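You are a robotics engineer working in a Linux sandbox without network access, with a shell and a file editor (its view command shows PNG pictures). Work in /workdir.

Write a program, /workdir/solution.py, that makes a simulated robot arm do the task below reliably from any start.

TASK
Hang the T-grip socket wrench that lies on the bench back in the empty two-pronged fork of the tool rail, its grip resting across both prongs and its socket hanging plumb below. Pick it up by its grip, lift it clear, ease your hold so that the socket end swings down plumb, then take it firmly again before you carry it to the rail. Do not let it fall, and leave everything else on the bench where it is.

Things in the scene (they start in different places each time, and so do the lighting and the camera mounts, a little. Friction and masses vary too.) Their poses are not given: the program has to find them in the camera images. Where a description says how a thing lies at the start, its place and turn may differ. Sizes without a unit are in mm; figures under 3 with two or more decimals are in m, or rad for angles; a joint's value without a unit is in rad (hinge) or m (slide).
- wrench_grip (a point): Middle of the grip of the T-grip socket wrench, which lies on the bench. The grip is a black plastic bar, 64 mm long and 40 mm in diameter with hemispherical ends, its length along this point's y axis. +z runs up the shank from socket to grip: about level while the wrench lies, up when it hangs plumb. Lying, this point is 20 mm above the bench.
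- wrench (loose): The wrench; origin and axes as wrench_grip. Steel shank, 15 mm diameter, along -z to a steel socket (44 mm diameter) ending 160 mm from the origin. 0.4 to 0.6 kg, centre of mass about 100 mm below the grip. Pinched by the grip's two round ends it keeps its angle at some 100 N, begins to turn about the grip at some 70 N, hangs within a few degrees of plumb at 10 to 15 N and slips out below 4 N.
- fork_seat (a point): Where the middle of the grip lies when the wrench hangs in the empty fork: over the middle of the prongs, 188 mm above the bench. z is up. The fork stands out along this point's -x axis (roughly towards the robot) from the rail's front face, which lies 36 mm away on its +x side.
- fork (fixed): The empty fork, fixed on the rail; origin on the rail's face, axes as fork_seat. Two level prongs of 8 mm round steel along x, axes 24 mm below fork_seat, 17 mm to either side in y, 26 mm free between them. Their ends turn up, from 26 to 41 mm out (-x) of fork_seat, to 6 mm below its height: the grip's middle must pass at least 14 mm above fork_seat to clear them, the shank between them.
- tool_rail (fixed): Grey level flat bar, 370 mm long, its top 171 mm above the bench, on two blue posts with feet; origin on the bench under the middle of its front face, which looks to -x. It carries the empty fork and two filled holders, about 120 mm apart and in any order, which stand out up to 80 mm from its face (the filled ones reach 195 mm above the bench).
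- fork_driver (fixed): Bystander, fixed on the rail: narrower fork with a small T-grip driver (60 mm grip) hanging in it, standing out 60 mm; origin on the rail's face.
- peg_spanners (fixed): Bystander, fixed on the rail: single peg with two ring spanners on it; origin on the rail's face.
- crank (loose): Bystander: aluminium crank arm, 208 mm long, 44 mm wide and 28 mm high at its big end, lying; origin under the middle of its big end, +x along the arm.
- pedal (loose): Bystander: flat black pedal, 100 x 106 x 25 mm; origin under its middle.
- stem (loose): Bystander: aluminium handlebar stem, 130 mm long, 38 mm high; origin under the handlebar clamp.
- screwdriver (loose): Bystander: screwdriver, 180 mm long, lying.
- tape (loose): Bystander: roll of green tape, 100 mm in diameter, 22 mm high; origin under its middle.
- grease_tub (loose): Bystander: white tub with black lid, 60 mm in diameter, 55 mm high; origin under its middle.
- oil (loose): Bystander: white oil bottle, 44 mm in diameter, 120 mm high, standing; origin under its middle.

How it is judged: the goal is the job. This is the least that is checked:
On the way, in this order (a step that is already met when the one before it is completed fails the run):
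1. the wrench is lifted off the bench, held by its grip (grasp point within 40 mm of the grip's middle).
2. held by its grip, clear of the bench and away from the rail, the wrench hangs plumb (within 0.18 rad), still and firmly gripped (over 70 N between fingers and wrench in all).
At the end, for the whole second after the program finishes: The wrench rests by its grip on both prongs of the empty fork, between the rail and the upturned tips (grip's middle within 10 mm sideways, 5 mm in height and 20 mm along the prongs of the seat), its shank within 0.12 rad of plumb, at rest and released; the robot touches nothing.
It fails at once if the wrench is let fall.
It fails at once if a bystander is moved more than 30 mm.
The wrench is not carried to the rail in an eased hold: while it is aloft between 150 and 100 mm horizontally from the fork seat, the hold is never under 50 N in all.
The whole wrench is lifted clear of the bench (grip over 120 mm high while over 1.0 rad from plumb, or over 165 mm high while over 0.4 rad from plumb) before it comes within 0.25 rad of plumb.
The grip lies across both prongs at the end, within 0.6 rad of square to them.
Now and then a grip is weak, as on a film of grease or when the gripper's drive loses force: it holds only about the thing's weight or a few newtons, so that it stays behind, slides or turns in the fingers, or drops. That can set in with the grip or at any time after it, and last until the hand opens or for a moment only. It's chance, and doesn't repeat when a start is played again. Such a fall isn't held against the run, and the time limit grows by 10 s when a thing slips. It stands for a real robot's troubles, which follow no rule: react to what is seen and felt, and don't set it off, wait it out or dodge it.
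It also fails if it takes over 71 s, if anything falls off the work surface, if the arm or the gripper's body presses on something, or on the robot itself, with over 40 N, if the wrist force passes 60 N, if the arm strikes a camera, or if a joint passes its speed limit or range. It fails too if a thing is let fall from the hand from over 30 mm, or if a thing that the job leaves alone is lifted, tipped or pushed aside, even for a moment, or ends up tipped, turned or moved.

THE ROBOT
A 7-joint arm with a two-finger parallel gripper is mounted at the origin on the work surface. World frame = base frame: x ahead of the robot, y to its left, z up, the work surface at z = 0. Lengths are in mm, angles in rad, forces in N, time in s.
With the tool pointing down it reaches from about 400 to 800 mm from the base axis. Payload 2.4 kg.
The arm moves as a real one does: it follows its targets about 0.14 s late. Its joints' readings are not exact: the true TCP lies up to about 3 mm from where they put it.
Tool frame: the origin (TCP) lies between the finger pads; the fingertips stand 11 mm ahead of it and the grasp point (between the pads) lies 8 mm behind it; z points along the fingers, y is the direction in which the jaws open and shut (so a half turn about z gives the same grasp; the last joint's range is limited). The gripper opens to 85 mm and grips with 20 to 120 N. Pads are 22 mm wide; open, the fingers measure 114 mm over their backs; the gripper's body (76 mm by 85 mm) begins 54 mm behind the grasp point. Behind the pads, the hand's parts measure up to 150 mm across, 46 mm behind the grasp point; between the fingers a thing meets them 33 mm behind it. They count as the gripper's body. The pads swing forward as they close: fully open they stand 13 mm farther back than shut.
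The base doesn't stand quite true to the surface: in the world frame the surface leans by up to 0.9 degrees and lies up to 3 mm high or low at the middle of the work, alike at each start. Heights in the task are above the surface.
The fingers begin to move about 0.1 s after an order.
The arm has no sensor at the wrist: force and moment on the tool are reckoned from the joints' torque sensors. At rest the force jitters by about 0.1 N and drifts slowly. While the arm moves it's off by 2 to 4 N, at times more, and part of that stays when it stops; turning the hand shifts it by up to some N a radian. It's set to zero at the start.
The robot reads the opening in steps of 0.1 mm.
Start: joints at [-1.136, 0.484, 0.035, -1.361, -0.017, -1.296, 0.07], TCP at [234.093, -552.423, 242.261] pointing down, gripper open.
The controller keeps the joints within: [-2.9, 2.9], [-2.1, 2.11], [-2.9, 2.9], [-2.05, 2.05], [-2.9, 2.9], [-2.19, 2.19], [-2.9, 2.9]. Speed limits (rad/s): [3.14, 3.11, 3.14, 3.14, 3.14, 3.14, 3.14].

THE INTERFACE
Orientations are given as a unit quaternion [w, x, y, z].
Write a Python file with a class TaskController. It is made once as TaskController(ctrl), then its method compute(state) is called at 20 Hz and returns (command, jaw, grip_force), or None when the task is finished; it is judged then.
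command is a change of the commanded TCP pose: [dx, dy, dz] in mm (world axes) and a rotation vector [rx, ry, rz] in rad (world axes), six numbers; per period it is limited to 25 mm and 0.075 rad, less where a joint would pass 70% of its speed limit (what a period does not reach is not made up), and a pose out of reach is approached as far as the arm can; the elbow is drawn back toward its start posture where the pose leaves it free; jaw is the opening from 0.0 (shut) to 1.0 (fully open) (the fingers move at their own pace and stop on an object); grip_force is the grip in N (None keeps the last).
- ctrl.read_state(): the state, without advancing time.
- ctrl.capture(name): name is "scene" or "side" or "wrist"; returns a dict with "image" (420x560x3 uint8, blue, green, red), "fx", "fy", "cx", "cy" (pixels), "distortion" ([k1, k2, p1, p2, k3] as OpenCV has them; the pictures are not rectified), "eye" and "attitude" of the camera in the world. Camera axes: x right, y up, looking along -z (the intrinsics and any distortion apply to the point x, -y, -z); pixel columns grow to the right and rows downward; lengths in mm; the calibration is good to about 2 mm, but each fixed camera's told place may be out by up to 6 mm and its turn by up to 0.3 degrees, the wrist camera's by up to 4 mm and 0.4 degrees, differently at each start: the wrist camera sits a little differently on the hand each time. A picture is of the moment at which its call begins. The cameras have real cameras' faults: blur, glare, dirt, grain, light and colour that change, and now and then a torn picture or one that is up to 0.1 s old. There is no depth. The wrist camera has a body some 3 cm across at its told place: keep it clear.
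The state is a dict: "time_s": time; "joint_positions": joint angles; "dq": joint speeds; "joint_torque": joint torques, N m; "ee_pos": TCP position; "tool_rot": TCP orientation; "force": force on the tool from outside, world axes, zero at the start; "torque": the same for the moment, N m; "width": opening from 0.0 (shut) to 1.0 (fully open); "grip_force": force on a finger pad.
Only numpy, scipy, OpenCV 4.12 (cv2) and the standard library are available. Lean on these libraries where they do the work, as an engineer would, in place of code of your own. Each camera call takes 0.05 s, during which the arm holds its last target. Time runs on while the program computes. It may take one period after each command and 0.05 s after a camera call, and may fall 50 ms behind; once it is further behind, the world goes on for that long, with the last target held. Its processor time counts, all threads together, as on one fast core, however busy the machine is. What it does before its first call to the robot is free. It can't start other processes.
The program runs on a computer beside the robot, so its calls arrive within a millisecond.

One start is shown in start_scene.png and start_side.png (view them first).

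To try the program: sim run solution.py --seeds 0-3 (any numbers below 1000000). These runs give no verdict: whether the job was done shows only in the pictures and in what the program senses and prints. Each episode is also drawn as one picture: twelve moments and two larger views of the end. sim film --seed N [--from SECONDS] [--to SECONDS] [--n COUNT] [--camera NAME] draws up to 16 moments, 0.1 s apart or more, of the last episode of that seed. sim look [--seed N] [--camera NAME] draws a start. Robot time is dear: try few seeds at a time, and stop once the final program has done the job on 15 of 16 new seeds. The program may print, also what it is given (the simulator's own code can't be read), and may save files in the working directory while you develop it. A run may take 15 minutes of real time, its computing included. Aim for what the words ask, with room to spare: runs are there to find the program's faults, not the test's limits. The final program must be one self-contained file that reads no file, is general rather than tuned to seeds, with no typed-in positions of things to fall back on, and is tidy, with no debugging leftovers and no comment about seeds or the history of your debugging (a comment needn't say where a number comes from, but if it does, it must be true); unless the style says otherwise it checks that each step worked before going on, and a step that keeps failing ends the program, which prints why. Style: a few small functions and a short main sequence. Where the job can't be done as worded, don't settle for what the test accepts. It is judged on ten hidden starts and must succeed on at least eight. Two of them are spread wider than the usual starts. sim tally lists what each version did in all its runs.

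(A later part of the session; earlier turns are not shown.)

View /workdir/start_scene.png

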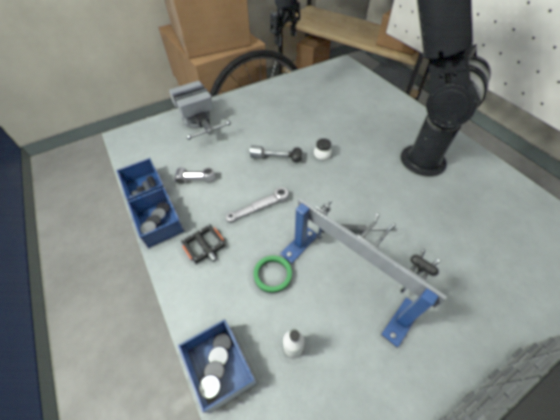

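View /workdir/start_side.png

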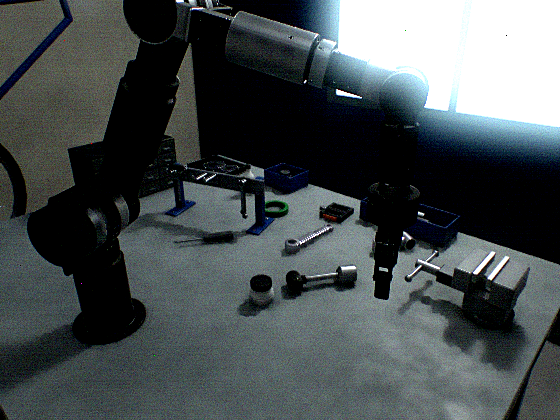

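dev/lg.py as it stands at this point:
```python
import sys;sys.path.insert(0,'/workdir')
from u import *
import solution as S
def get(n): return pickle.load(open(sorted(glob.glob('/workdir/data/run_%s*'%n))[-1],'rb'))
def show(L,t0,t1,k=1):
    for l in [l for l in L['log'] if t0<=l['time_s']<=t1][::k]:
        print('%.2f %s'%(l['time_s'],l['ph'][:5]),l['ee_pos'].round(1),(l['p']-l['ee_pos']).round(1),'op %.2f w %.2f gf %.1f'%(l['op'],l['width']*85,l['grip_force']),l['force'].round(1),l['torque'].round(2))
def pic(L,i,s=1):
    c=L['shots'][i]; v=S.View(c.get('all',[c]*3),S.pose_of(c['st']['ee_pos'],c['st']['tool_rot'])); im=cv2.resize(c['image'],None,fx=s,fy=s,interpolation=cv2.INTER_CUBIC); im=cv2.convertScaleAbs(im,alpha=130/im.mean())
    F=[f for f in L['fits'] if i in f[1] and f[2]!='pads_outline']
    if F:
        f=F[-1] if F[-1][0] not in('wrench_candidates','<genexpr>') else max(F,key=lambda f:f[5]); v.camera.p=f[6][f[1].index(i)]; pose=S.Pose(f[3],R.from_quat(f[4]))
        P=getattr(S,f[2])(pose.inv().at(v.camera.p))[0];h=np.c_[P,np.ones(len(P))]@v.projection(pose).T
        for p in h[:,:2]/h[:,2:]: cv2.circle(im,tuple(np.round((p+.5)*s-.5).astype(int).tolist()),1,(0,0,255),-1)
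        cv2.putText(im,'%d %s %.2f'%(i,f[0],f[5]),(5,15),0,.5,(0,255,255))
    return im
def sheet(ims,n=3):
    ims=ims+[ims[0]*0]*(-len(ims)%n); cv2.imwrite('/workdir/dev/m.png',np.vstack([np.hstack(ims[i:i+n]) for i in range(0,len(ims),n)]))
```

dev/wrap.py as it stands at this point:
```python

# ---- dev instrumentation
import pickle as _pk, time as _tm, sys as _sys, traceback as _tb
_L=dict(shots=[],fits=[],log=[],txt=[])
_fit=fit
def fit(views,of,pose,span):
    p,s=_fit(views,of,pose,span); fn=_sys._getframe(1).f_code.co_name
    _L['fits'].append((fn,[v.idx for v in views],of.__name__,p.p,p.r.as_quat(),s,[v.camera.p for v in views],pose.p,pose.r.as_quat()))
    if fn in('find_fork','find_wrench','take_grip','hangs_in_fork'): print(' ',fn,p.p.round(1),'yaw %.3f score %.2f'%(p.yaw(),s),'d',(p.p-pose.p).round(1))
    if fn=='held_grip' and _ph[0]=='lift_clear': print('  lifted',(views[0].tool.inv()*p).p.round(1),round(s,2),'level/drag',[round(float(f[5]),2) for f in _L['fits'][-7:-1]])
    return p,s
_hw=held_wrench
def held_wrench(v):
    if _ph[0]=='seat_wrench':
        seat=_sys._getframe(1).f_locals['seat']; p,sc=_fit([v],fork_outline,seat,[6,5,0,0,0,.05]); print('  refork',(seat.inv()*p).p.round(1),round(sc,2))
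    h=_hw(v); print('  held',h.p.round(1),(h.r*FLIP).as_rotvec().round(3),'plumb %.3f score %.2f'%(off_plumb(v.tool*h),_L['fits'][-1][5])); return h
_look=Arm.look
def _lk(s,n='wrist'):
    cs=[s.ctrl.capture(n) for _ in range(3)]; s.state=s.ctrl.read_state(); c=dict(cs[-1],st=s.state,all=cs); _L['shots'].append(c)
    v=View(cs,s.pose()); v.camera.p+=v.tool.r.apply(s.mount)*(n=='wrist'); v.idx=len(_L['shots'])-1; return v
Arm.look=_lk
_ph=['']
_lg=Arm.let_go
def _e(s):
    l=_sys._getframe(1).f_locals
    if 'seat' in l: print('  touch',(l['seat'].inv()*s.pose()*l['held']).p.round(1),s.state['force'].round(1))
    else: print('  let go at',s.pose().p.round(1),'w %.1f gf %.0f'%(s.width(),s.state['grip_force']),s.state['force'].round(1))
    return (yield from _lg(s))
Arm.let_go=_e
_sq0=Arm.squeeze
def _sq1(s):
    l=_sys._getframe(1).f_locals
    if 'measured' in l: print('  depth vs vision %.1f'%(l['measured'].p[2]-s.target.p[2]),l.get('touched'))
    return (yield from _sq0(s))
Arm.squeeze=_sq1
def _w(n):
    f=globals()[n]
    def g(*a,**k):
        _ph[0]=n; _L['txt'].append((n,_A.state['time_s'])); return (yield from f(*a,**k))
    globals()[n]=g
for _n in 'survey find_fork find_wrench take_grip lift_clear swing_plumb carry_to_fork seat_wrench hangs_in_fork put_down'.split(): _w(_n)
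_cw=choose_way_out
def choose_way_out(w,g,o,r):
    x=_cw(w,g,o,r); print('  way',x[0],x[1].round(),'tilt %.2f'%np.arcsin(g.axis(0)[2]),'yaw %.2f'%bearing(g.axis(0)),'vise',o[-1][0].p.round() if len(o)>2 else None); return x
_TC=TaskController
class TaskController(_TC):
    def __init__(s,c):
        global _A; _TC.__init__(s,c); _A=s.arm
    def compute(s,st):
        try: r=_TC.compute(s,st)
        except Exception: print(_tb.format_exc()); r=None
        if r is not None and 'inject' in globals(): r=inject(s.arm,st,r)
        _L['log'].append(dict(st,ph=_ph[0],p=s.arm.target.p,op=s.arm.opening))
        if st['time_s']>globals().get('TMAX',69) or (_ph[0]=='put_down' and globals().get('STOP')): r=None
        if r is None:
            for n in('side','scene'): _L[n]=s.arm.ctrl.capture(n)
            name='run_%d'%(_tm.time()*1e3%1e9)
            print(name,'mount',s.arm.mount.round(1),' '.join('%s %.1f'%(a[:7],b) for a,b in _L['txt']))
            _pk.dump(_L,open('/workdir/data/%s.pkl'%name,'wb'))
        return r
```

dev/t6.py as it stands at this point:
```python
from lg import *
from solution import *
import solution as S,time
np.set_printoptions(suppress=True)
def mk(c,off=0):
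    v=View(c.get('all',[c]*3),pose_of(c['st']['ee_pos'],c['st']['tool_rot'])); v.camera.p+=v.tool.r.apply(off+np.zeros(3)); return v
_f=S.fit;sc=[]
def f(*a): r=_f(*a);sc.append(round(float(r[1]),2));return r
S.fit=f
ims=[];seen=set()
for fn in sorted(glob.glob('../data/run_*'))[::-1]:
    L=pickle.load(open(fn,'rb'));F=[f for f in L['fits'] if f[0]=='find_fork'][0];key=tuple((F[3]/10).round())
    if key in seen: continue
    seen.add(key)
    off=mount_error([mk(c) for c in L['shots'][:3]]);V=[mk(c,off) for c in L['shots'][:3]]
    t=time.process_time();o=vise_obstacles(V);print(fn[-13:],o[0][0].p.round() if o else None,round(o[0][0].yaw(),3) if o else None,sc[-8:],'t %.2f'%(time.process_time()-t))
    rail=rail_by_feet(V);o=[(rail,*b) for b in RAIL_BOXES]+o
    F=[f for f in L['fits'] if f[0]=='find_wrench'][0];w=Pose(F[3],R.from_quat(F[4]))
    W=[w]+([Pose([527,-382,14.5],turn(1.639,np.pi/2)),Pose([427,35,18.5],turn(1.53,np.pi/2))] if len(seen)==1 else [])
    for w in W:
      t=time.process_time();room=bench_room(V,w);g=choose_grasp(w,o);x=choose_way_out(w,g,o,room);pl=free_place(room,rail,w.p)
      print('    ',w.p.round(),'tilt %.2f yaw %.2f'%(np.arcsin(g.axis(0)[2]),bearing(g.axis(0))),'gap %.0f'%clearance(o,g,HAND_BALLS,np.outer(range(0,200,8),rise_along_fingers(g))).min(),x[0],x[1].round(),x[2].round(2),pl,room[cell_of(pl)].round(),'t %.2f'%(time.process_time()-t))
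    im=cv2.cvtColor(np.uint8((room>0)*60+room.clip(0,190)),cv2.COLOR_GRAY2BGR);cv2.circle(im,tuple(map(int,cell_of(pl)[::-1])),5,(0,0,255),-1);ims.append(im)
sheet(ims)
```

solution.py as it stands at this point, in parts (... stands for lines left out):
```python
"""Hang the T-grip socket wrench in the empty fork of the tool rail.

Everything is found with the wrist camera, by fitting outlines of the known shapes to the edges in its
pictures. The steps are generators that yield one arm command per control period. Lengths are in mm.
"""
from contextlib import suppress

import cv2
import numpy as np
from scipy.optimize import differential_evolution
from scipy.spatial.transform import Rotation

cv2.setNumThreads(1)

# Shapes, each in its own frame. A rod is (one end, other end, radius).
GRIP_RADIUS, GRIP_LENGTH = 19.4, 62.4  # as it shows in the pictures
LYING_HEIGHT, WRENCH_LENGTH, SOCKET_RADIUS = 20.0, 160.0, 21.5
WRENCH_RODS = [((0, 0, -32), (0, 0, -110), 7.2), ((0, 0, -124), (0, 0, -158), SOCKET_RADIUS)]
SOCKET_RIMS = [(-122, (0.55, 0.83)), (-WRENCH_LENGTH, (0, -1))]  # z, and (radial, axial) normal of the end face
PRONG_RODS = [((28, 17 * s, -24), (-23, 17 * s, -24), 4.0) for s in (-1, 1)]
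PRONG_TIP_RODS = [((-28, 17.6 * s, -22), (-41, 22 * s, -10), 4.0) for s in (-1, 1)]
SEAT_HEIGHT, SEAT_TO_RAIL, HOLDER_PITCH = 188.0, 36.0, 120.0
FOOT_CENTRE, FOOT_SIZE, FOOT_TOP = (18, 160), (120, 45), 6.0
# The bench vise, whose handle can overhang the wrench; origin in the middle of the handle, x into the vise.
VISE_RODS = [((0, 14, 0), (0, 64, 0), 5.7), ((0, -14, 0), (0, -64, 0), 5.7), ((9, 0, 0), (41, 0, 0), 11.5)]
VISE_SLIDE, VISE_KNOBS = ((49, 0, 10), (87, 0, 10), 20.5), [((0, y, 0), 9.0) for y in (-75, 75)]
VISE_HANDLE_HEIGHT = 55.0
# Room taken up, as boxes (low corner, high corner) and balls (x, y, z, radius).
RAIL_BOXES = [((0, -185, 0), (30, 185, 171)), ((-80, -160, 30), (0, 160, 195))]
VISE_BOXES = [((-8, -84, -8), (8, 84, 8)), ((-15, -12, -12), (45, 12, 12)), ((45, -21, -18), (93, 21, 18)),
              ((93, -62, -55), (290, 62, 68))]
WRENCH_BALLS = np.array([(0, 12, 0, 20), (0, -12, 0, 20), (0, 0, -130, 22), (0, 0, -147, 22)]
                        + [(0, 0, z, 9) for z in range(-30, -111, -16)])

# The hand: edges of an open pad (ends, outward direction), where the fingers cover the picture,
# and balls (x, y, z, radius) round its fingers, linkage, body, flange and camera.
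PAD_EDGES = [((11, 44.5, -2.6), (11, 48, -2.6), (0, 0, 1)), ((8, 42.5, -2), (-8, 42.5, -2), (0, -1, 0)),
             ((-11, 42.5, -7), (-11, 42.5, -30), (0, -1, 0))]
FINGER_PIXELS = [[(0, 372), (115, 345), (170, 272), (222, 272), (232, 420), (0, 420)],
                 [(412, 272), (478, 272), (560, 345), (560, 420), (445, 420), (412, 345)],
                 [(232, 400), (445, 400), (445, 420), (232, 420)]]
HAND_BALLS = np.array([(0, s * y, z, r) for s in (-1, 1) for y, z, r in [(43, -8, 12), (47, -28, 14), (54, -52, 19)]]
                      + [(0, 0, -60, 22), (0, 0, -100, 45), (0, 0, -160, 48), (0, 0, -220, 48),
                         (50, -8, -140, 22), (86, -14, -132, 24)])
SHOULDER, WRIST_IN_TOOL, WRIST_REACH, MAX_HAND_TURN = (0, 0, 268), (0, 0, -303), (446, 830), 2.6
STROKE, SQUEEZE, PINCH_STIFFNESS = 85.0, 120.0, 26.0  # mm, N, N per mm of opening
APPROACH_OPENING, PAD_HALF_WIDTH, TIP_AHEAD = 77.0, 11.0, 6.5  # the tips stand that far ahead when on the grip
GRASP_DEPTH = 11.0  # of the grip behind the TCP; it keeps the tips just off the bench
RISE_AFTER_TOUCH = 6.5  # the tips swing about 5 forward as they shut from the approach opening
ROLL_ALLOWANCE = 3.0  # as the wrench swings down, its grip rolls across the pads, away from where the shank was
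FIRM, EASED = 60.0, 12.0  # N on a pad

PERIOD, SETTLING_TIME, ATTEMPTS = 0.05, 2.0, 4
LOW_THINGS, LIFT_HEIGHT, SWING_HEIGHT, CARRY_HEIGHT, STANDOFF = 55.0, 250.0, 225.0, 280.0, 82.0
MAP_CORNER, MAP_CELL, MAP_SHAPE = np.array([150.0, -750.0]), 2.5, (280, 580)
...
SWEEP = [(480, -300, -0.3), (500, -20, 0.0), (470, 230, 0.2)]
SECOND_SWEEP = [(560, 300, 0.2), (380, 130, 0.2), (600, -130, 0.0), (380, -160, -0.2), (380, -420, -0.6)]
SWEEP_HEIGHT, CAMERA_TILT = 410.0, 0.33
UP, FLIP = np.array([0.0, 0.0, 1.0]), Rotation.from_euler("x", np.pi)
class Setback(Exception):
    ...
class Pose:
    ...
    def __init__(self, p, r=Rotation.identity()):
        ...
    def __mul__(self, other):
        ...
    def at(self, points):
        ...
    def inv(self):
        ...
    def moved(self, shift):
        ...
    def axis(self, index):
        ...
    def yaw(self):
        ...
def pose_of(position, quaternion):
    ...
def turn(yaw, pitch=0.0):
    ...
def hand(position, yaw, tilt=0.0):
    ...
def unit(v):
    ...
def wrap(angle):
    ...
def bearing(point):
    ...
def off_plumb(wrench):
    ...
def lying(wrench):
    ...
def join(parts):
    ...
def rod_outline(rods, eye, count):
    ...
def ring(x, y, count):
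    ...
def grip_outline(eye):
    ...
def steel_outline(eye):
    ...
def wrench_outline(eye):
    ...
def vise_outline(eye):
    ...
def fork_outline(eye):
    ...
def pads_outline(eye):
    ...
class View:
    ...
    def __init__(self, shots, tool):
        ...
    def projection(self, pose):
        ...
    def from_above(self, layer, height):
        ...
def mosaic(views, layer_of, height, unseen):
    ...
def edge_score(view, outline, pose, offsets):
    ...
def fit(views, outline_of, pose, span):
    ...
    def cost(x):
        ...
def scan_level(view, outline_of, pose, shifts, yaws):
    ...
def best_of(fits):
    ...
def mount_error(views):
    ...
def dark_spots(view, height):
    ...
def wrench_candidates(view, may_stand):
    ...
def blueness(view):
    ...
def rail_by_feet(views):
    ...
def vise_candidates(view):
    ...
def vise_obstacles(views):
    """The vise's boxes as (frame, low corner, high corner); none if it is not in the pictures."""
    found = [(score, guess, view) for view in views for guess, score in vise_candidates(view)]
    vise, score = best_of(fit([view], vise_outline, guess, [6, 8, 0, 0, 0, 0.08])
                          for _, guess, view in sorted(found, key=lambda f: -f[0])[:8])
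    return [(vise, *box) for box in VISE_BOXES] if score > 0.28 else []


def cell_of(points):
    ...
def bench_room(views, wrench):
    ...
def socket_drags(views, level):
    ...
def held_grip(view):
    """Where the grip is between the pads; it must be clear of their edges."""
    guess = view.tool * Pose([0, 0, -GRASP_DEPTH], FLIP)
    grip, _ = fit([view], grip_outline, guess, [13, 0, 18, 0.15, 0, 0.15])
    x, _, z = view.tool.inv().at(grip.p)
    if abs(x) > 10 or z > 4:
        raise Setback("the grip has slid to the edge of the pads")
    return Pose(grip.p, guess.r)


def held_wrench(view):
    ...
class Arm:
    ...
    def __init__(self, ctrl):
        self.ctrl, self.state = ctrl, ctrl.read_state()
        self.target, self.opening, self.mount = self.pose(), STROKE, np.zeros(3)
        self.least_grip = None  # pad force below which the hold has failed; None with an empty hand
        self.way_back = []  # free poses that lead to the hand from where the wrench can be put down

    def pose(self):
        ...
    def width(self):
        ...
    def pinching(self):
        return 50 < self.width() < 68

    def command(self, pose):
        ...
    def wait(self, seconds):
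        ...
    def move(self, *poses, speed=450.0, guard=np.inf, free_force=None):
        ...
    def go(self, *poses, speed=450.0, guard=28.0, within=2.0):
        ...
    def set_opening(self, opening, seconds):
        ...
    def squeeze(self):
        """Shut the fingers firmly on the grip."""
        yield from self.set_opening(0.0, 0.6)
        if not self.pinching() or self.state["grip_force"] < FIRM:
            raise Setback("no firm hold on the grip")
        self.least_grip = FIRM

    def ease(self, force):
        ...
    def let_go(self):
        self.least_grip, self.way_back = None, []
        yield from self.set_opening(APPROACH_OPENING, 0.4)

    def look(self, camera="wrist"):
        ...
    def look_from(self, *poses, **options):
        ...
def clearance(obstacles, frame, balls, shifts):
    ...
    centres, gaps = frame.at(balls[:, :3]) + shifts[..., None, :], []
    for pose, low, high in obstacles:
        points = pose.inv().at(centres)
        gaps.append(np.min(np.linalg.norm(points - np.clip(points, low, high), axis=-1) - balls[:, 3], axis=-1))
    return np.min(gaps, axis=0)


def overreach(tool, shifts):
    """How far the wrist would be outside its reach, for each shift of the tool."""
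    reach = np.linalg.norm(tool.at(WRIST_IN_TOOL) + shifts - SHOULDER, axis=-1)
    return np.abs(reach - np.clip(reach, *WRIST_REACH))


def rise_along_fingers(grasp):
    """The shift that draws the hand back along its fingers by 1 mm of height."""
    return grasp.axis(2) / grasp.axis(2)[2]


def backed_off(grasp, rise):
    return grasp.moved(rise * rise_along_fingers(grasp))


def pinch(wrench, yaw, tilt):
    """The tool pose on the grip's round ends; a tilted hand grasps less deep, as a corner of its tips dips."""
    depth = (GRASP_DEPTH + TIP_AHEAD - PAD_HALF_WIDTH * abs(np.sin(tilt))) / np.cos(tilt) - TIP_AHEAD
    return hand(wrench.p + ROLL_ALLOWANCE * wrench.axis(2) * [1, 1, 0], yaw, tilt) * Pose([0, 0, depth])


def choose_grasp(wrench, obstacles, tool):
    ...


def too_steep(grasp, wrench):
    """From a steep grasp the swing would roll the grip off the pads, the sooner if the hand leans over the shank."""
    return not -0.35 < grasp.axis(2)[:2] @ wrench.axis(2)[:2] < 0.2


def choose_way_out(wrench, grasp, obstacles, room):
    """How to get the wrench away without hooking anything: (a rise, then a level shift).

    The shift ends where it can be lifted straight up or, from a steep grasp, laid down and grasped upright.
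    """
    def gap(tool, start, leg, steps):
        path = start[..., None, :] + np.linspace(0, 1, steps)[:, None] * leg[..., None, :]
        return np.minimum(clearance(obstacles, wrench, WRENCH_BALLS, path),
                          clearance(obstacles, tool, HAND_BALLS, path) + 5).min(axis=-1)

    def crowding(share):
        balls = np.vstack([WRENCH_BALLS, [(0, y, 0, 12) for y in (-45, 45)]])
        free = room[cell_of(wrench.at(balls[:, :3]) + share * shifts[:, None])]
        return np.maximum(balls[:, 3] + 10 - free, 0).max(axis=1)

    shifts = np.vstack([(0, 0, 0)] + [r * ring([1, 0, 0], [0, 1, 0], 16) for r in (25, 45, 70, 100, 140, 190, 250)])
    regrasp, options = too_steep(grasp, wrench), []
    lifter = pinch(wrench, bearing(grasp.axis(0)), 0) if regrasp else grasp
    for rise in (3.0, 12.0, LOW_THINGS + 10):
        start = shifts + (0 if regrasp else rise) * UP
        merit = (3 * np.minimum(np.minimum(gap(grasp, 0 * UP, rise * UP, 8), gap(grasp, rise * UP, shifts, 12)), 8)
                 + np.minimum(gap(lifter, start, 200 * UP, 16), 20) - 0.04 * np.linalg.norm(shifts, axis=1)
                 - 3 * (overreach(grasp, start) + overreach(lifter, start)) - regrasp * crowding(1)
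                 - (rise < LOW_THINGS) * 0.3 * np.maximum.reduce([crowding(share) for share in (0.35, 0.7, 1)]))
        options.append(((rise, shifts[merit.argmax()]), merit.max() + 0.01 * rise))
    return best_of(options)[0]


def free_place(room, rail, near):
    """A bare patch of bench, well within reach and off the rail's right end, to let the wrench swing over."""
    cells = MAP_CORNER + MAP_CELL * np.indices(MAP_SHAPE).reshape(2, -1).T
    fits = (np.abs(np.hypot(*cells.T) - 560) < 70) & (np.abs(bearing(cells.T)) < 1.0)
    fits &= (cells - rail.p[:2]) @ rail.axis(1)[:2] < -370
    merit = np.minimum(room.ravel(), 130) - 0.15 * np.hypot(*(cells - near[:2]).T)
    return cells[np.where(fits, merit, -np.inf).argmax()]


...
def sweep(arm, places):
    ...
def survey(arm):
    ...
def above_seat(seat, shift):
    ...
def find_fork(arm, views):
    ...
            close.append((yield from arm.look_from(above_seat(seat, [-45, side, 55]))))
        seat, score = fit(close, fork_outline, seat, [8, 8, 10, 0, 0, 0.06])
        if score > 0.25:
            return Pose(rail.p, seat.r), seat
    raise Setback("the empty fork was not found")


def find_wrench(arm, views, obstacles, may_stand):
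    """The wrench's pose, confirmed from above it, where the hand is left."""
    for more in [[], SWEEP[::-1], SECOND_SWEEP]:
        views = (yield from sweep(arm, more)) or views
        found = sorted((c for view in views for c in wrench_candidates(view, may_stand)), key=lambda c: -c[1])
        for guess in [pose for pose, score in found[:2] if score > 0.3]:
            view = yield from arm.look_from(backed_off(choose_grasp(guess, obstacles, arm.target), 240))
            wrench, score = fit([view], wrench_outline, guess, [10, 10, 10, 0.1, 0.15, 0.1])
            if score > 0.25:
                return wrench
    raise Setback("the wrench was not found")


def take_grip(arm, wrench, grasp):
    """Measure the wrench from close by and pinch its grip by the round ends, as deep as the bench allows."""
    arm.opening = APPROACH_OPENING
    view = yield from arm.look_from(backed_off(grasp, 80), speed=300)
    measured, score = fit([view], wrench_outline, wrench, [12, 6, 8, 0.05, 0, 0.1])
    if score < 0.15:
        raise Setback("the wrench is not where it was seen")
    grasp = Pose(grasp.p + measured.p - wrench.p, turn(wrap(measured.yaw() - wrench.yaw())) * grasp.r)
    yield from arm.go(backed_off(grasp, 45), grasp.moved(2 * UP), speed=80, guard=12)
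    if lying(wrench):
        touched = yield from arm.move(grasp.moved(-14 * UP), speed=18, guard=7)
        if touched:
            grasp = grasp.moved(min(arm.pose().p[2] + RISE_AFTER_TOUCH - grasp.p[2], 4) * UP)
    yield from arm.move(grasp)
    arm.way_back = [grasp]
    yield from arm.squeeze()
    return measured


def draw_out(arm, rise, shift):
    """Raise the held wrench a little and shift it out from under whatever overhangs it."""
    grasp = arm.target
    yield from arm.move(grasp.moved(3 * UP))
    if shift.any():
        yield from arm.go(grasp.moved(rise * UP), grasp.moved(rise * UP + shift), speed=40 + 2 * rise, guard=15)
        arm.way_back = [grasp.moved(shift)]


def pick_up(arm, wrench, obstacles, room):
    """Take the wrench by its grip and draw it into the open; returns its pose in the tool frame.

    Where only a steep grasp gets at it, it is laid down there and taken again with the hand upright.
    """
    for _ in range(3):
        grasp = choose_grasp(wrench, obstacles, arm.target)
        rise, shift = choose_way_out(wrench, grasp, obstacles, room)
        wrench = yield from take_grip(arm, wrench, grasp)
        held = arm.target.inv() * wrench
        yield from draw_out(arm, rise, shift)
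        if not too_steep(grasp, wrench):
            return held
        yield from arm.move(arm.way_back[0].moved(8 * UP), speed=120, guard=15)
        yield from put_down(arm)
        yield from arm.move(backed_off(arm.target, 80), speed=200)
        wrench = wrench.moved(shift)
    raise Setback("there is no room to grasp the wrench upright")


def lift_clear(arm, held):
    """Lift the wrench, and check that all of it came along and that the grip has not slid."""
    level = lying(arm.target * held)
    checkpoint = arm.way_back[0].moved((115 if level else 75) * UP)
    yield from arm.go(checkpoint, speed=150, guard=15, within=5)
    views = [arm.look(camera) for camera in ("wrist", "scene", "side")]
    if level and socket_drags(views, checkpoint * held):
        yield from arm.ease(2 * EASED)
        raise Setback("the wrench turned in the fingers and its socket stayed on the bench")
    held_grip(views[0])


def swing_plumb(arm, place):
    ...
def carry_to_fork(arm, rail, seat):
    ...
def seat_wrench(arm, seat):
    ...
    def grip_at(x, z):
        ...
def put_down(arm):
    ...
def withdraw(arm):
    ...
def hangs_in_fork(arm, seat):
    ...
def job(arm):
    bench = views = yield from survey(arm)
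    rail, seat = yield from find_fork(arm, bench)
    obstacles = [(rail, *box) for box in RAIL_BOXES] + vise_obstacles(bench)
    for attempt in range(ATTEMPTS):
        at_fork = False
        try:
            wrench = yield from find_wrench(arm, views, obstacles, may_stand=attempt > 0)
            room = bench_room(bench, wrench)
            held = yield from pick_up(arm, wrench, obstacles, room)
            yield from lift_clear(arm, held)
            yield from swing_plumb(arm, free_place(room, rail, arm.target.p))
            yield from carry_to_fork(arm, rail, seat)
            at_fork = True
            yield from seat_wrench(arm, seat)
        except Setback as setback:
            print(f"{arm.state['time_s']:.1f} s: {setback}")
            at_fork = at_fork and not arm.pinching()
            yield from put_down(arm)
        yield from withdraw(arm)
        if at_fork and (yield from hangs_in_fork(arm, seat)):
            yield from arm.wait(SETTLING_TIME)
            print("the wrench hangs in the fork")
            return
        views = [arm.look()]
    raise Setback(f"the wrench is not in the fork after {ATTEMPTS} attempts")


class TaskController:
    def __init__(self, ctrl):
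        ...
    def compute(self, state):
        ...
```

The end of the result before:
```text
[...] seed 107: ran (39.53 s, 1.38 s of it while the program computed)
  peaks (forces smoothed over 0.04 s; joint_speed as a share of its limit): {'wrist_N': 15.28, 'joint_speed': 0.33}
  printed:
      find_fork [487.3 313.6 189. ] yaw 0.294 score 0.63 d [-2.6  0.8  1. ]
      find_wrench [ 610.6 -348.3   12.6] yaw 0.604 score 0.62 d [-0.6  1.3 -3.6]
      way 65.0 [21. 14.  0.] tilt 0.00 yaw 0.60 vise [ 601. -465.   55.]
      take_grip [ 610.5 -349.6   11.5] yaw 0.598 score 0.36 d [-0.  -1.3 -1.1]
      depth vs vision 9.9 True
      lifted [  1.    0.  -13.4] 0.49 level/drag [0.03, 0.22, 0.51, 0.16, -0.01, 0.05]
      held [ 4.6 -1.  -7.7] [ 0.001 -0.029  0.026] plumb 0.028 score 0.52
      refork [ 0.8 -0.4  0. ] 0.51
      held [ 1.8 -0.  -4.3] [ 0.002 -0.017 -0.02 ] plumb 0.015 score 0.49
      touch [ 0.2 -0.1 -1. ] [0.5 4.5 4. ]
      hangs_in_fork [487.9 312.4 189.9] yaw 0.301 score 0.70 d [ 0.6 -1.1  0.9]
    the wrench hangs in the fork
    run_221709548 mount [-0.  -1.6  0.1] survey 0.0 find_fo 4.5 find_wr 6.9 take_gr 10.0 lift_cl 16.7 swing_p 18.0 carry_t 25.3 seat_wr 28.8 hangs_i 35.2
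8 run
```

```bash
cd /workdir/dev; python3 -c "
from lg import *
L=get('221557082');sheet([pic(L,i) for i in(0,1,2,3)]+[L['scene']['image'],cv2.convertScaleAbs(L['side']['image'],alpha=110/L['side']['image'].mean())])
for f in L['fits']:
  if f[0]=='wrench_candidates' and f[1][0]<3: print(f[1],f[3].round(),round(S.Pose(f[3],R.from_quat(f[4])).yaw(),2),round(f[5],2))
"
```

View /workdir/dev/m.png

```text
[0] [ 342. -241.   18.] -2.1 0.12
[1] [546.  47.  16.] 0.65 0.39
[1] [591. 256.  19.] 2.99 0.14
[2] [547.  63.  23.] -1.75 0.18
[2] [777. 265.  16.] 0.76 0.16
```

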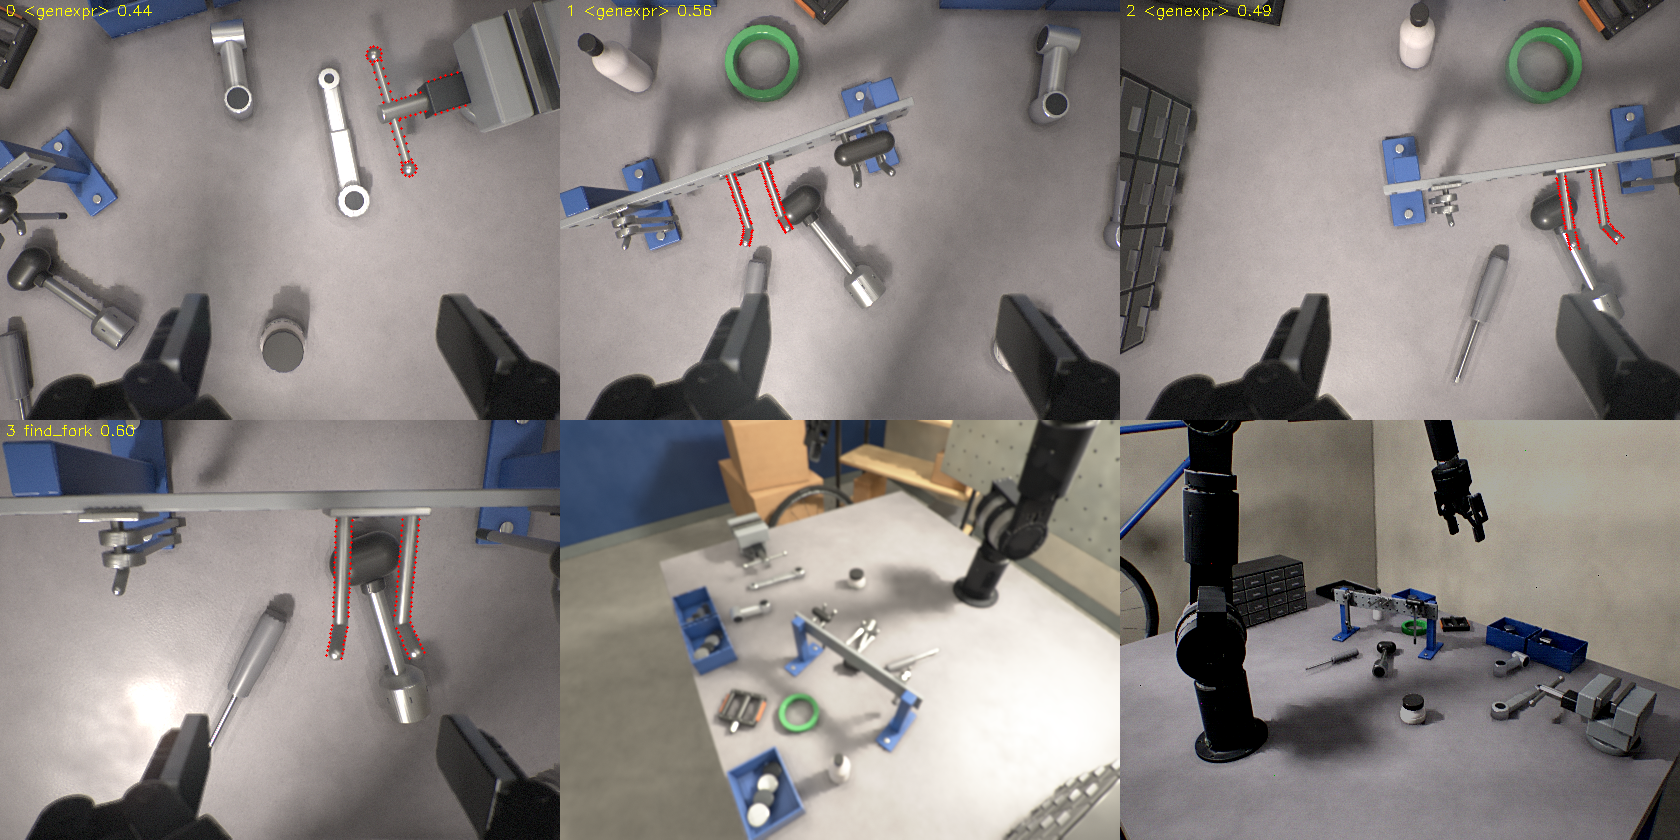

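```bash
cd /workdir; cp solution.py dev/v_steep.py; python3 - <<'E'
s=open('solution.py').read()
def rep(a,b):
    global s
    assert s.count(a)==1,a
    s=s.replace(a,b)
def span(a,b,new):
    global s
    i=s.index(a); j=s.index(b,i); s=s[:i]+new+s[j:]
span("RAIL_BOXES =","VISE_BOXES",'''RAIL_BOXES = [((0, -185, 100), (30, 185, 171)),  # bar
              ((-80, -160, 150), (0, 160, 195)), ((-48, -150, 50), (0, 150, 150)),  # holders, and what hangs on them
              ((6, -173, 0), (30, -147, 171)), ((6, 147, 0), (30, 173, 171)),  # posts
              ((-42, -183, 0), (78, -137, 4)), ((-42, 137, 0), (78, 183, 4))]  # feet
''')
span("APPROACH_OPENING, PAD","RISE_AFTER",'''# Where the wrench can be pinched: z along it, its width there, the opening to approach with, and how far behind
# the TCP its axis comes to lie with the fingertips just off the bench.
Hold = namedtuple("Hold", "z width opening depth")
BY_GRIP = Hold(0, GRIP_LENGTH, 77, 11)
HOLDS = [BY_GRIP, Hold(-65, 15, 60, 7), Hold(-100, 15, 60, 7), Hold(-140, 44, 60, 8)]
''')
rep("from contextlib","from collections import namedtuple\nfrom contextlib")
rep("[0, 0, -GRASP_DEPTH]","[0, 0, -BY_GRIP.depth]")
rep("        return 50 < self.width() < 68","        return -12 < self.width() - self.hold.width < 5")
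rep("        self.least_grip = None  #","        self.hold = BY_GRIP\n        self.least_grip = None  #")
rep("set_opening(APPROACH_OPENING, 0.4)","set_opening(self.hold.opening, 0.45)")
rep('"""Shut the fingers firmly on the grip."""\n        yield from self.set_opening(0.0, 0.6)','"""Shut the fingers firmly on the wrench."""\n        yield from self.set_opening(0.0, 0.6 if self.hold is BY_GRIP else 0.9)')
rep("no firm hold on the grip","no firm hold on the wrench")
span("def overreach","def rise_along",'''def overreach(tool, shifts):
    """How far the wrist would be outside its reach or its range of turn (1 rad counts as 200 mm), for each shift."""
    wrist = tool.at(WRIST_IN_TOOL) + shifts
    reach, twist = np.linalg.norm(wrist - SHOULDER, axis=-1), np.abs(bearing(tool.axis(0)) - bearing(wrist.T))
    return np.abs(reach - np.clip(reach, *WRIST_REACH)) + 200 * np.maximum(twist - MAX_HAND_TURN, 0)


''')
span("def pinch(","def choose_way_out",'''def pinch(wrench, hold, yaw, tilt):
    """The tool pose for a hold; a tilted hand grasps less deep, as a corner of its tips dips."""
    middle = wrench.at(hold.z * UP) + ROLL_ALLOWANCE * wrench.axis(2) * [1, 1, 0]
    return hand(middle, yaw, tilt) * Pose([0, 0, hold.depth - 8 * abs(tilt)])


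def choose_grasp(wrench, obstacles, tool):
    """The (tool pose, hold) that is within reach and clear, by the grip if possible, and turns the hand least."""
    options = []
    headings = [yaw for yaw in wrap(wrench.yaw() + np.array([0, np.pi])) if abs(yaw) < 3.0]
    for hold, yaw, tilt in product(HOLDS if lying(wrench) else [BY_GRIP], headings, np.arange(-3, 4) * 0.15):
        grasp = pinch(wrench, hold, yaw, tilt)
        gap = clearance(obstacles, grasp, HAND_BALLS, np.outer(range(0, 200, 8), rise_along_fingers(grasp))).min()
        camera_gap = grasp.at(HAND_BALLS[-1, :3])[2] - HAND_BALLS[-1, 3] - LOW_THINGS
        # The swing rolls the grip off the pads of a steep hand, the sooner if it leans over the shank.
        steep = hold is BY_GRIP and not -0.35 < grasp.axis(2)[:2] @ wrench.axis(2)[:2] < 0.2
        if gap > -2 and camera_gap > 0 and overreach(grasp, 0) < 8 and not steep:
            effort = 25 * abs(tilt) + 5 * abs(yaw - bearing(tool.axis(0))) + 32 * (hold is not BY_GRIP)
            options.append(((grasp, hold), 2.5 * min(gap, 15) - 4 * overreach(grasp, 0) - effort))
    if not options:
        raise Setback("the wrench lies where the hand cannot get at it")
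    return best_of(options)[0]


''')
span("def choose_way_out","    def gap(",'''def choose_way_out(wrench, grasp, hold, obstacles, room):
    """How to get the wrench away without hooking or pushing anything: (a rise, then a level shift).

    The shift ends where it can be lifted straight up by its grip. In any other hold it is only slid along.
    """
''')
span("    def crowding(share)","def free_place",'''    def crowding(share):
        balls = np.vstack([WRENCH_BALLS, [(0, y, hold.z, 12) for y in (-hold.opening / 2, hold.opening / 2)]])
        free = room[cell_of(wrench.at(balls[:, :3]) + share * shifts[:, None])]
        return np.maximum(balls[:, 3] + 8 - free, 0).max(axis=1)

    shifts = np.vstack([(0, 0, 0)] + [r * ring([1, 0, 0], [0, 1, 0], 20) for r in (25, 45, 70, 100, 140, 190, 250)])
    crowded, options = np.max([crowding(share) for share in np.linspace(0.2, 1, 6)], axis=0), []
    upright = [pinch(wrench, BY_GRIP, yaw, 0) for yaw in wrap(wrench.yaw() + np.array([0, np.pi]))]
    for rise, lifter in product((3, 12, LOW_THINGS + 10), [grasp]) if hold is BY_GRIP else product([3], upright):
        ends = shifts + rise * UP
        low_gap = np.minimum(gap(grasp, 0 * UP, rise * UP, 8), gap(grasp, rise * UP, shifts, 12))
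        merit = (3 * np.minimum(low_gap, 8) + np.minimum(gap(lifter, ends, 200 * UP, 16), 22)
                 - 3 * (overreach(grasp, ends) + overreach(grasp, ends - shifts / 2) + overreach(lifter, ends))
                 - 0.04 * np.linalg.norm(shifts, axis=1) - 0.6 * crowded * (rise < LOW_THINGS))
        options.append(((rise, shifts[merit.argmax()]), merit.max() + 0.01 * rise))
    return best_of(options)[0]


''')
rep("choose_grasp(guess, obstacles, arm.target), 240)","choose_grasp(guess, obstacles, arm.target)[0], 240)")
rep("found[:2] if score > 0.3]","found[:2] if score > 0.27]")
span("def take_grip","    measured, score",'''def take_hold(arm, wrench, grasp, hold):
    """Measure the wrench from close by and pinch it, as deep as the bench allows. Returns its pose."""
    arm.hold, arm.opening = hold, hold.opening
    overhead = backed_off(grasp, max(arm.target.p[2] - grasp.p[2], 80))
    view = yield from arm.look_from(overhead, backed_off(grasp, 80), speed=300)
''')
rep("    if score < 0.15:","    if score < 0.12:")
span("    grasp = Pose(grasp.p + measured.p","    if lying(wrench):\n        touched",'''    correction = measured.at(hold.z * UP) - wrench.at(hold.z * UP)
    grasp = Pose(grasp.p + correction, turn(wrap(measured.yaw() - wrench.yaw())) * grasp.r)
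    yield from arm.go(backed_off(grasp, 45), grasp.moved(3 * UP), speed=90, guard=12)
''')
rep("grasp.moved(-14 * UP)","grasp.moved(-17 * UP)")
rep("speed=40 + 2 * rise","speed=90 + rise")
span("    Where only a steep","def lift_clear",'''    Where the hand cannot get at the grip, it first slides the wrench clear by its shank or socket.
    """
    for _ in range(3):
        grasp, hold = choose_grasp(wrench, obstacles, arm.target)
        rise, shift = choose_way_out(wrench, grasp, hold, obstacles, room)
        wrench = yield from take_hold(arm, wrench, grasp, hold)
        held = arm.target.inv() * wrench
        yield from draw_out(arm, rise, shift)
        if hold is BY_GRIP:
            return held
        yield from put_down(arm)
        yield from withdraw(arm)
        wrench = wrench.moved(shift)
    raise Setback("there is no room to grasp the wrench by its grip")


''')
rep("import cv2\n","import cv2\n"); rep("from contextlib import suppress\n","from contextlib import suppress\nfrom itertools import product\n")
open('solution.py','w').write(s)
s=open('dev/wrap.py').read()
s=s.replace("take_grip","take_hold").replace("def choose_way_out(w,g,o,r):","def choose_way_out(w,g,h,o,r):").replace("_cw(w,g,o,r); print('  way',","_cw(w,g,h,o,r); print('  hold',h.z,'way',").replace("len(o)>2","len(o)>7")
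open('dev/wrap.py','w').write(s)
E
cd dev; cat > t8.py <<'E'
from lg import *
from solution import *
import time
np.set_printoptions(suppress=True)
def mk(c,off=0):
    v=View(c.get('all',[c]*3),pose_of(c['st']['ee_pos'],c['st']['tool_rot'])); v.camera.p+=v.tool.r.apply(off+np.zeros(3)); return v
seen=set();SC=[];ims=[]
for fn in sorted(glob.glob('../data/run_*'))[::-1]:
    L=pickle.load(open(fn,'rb'));F=[f for f in L['fits'] if f[0]=='find_fork'][0];key=F[3]
    if any(np.linalg.norm(key-k)<6 for k in seen): continue
    seen.add(tuple(key));seat=Pose(F[3],R.from_quat(F[4]))
    off=mount_error([mk(c) for c in L['shots'][:3]]);V=[mk(c,off) for c in L['shots'][:3]]
    rail=Pose(rail_by_feet(V).p,seat.r);o=[(rail,*b) for b in RAIL_BOXES]+vise_obstacles(V)
    F=[f for f in L['fits'] if f[0]=='find_wrench'] or [max([f for f in L['fits'] if f[0]=='wrench_candidates'],key=lambda f:f[5])];w=Pose(F[0][3],R.from_quat(F[0][4]))
    room=bench_room(V,w);tool=above_seat(seat,[0,0,0]);t=time.process_time();n=0
    im=np.uint8(mosaic(V,lambda v:v.image[...,1],10,0).clip(0,255));im=cv2.cvtColor(im,cv2.COLOR_GRAY2BGR);im[room==0,0]=255
    for _ in range(3):
        g,h=choose_grasp(w,o,tool);x=choose_way_out(w,g,h,o,room);tool=g
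        print(fn[-13:-4],w.p.round(),'hold',h.z,'tilt %.2f yaw %.2f'%(np.arcsin(g.axis(0)[2]),bearing(g.axis(0))),'gap %.0f'%clearance(o,g,HAND_BALLS,np.outer(range(0,200,8),rise_along_fingers(g))).min(),x[0],x[1].round(),'t %.2f'%(time.process_time()-t))
        w=w.moved(x[1]);n+=x[1].any()
        for b in WRENCH_BALLS: cv2.circle(im,tuple(map(int,cell_of(w.at(b[:3]))[::-1])),int(b[3]/2.5),(0,0,255),1)
        if h is BY_GRIP: break
    if n: ims.append(im)
sheet(ims)
E
OMP_NUM_THREADS=1 python3 t8.py
```

View /workdir/dev/m.png

```text
221714707 [ 472. -319.   13.] hold 0 tilt 0.00 yaw -1.10 gap 77 3 [-69. -11.  -0.] t 0.45
221710784 [ 571. -151.    9.] hold 0 tilt 0.00 yaw 1.64 gap 31 65.0 [0. 0. 0.] t 0.41
221709548 [ 611. -348.   13.] hold 0 tilt 0.00 yaw 0.60 gap 46 65.0 [18. 18.  0.] t 0.40
221708352 [691.  -6.  24.] hold 0 tilt 0.00 yaw 0.43 gap 30 65.0 [0. 0. 0.] t 0.50
221563408 [ 596. -330.   17.] hold 0 tilt -0.00 yaw 0.15 gap 49 65.0 [0. 0. 0.] t 0.40
221559612 [ 578. -108.   17.] hold 0 tilt -0.00 yaw -1.01 gap 170 65.0 [0. 0. 0.] t 0.48
221557082 [546.  47.  16.] hold -100 tilt -0.00 yaw -2.49 gap 14 3 [ -30. -188.   -0.] t 0.31
221557082 [ 516. -140.   16.] hold 0 tilt -0.00 yaw -2.49 gap 25 65.0 [0. 0. 0.] t 0.72
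221556350 [ 482. -240.   17.] hold 0 tilt 0.00 yaw 0.87 gap 100 65.0 [0. 0. 0.] t 0.42
221379839 [ 486. -106.   18.] hold 0 tilt 0.00 yaw -0.82 gap 137 65.0 [0. 0. 0.] t 0.56
221192040 [ 694. -143.   14.] hold 0 tilt 0.00 yaw -0.54 gap 73 65.0 [0. 0. 0.] t 0.41
220941498 [566.   2.  14.] hold 0 tilt 0.15 yaw 1.10 gap 13 65.0 [-22. -11.  -0.] t 0.40
220761492 [426.  34.  19.] hold -140 tilt 0.15 yaw 1.53 gap 84 3 [ 16. -99.   0.] t 0.35
220761492 [442. -64.  19.] hold 0 tilt 0.00 yaw 1.53 gap 44 65.0 [0. 0. 0.] t 0.75
220563668 [ 564. -420.   17.] hold -65 tilt 0.00 yaw -0.90 gap 41 3 [-32.  32.   0.] t 0.42
220563668 [ 532. -388.   17.] hold 0 tilt 0.00 yaw -0.90 gap 20 65.0 [0. 0. 0.] t 0.78
220128302 [ 526. -381.    8.] hold 0 tilt 0.00 yaw 1.64 gap 42 12 [-99.  16.   0.] t 0.67
219312764 [ 518. -285.    8.] hold 0 tilt 0.00 yaw -0.29 gap 105 65.0 [0. 0. 0.] t 0.39
219275905 [480.  21.  15.] hold 0 tilt -0.15 yaw -0.26 gap 11 65.0 [-25.  -4.  -0.] t 0.68
219145347 [ 488. -251.   11.] hold 0 tilt -0.00 yaw -0.54 gap 153 65.0 [0. 0. 0.] t 0.68
219138007 [ 414. -446.   17.] hold 0 tilt 0.00 yaw 0.17 gap 64 65.0 [22. 11.  0.] t 0.55
218826916 [ 478. -423.   19.] hold 0 tilt 0.00 yaw -0.54 gap 18 65.0 [0. 0. 0.] t 0.52
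```

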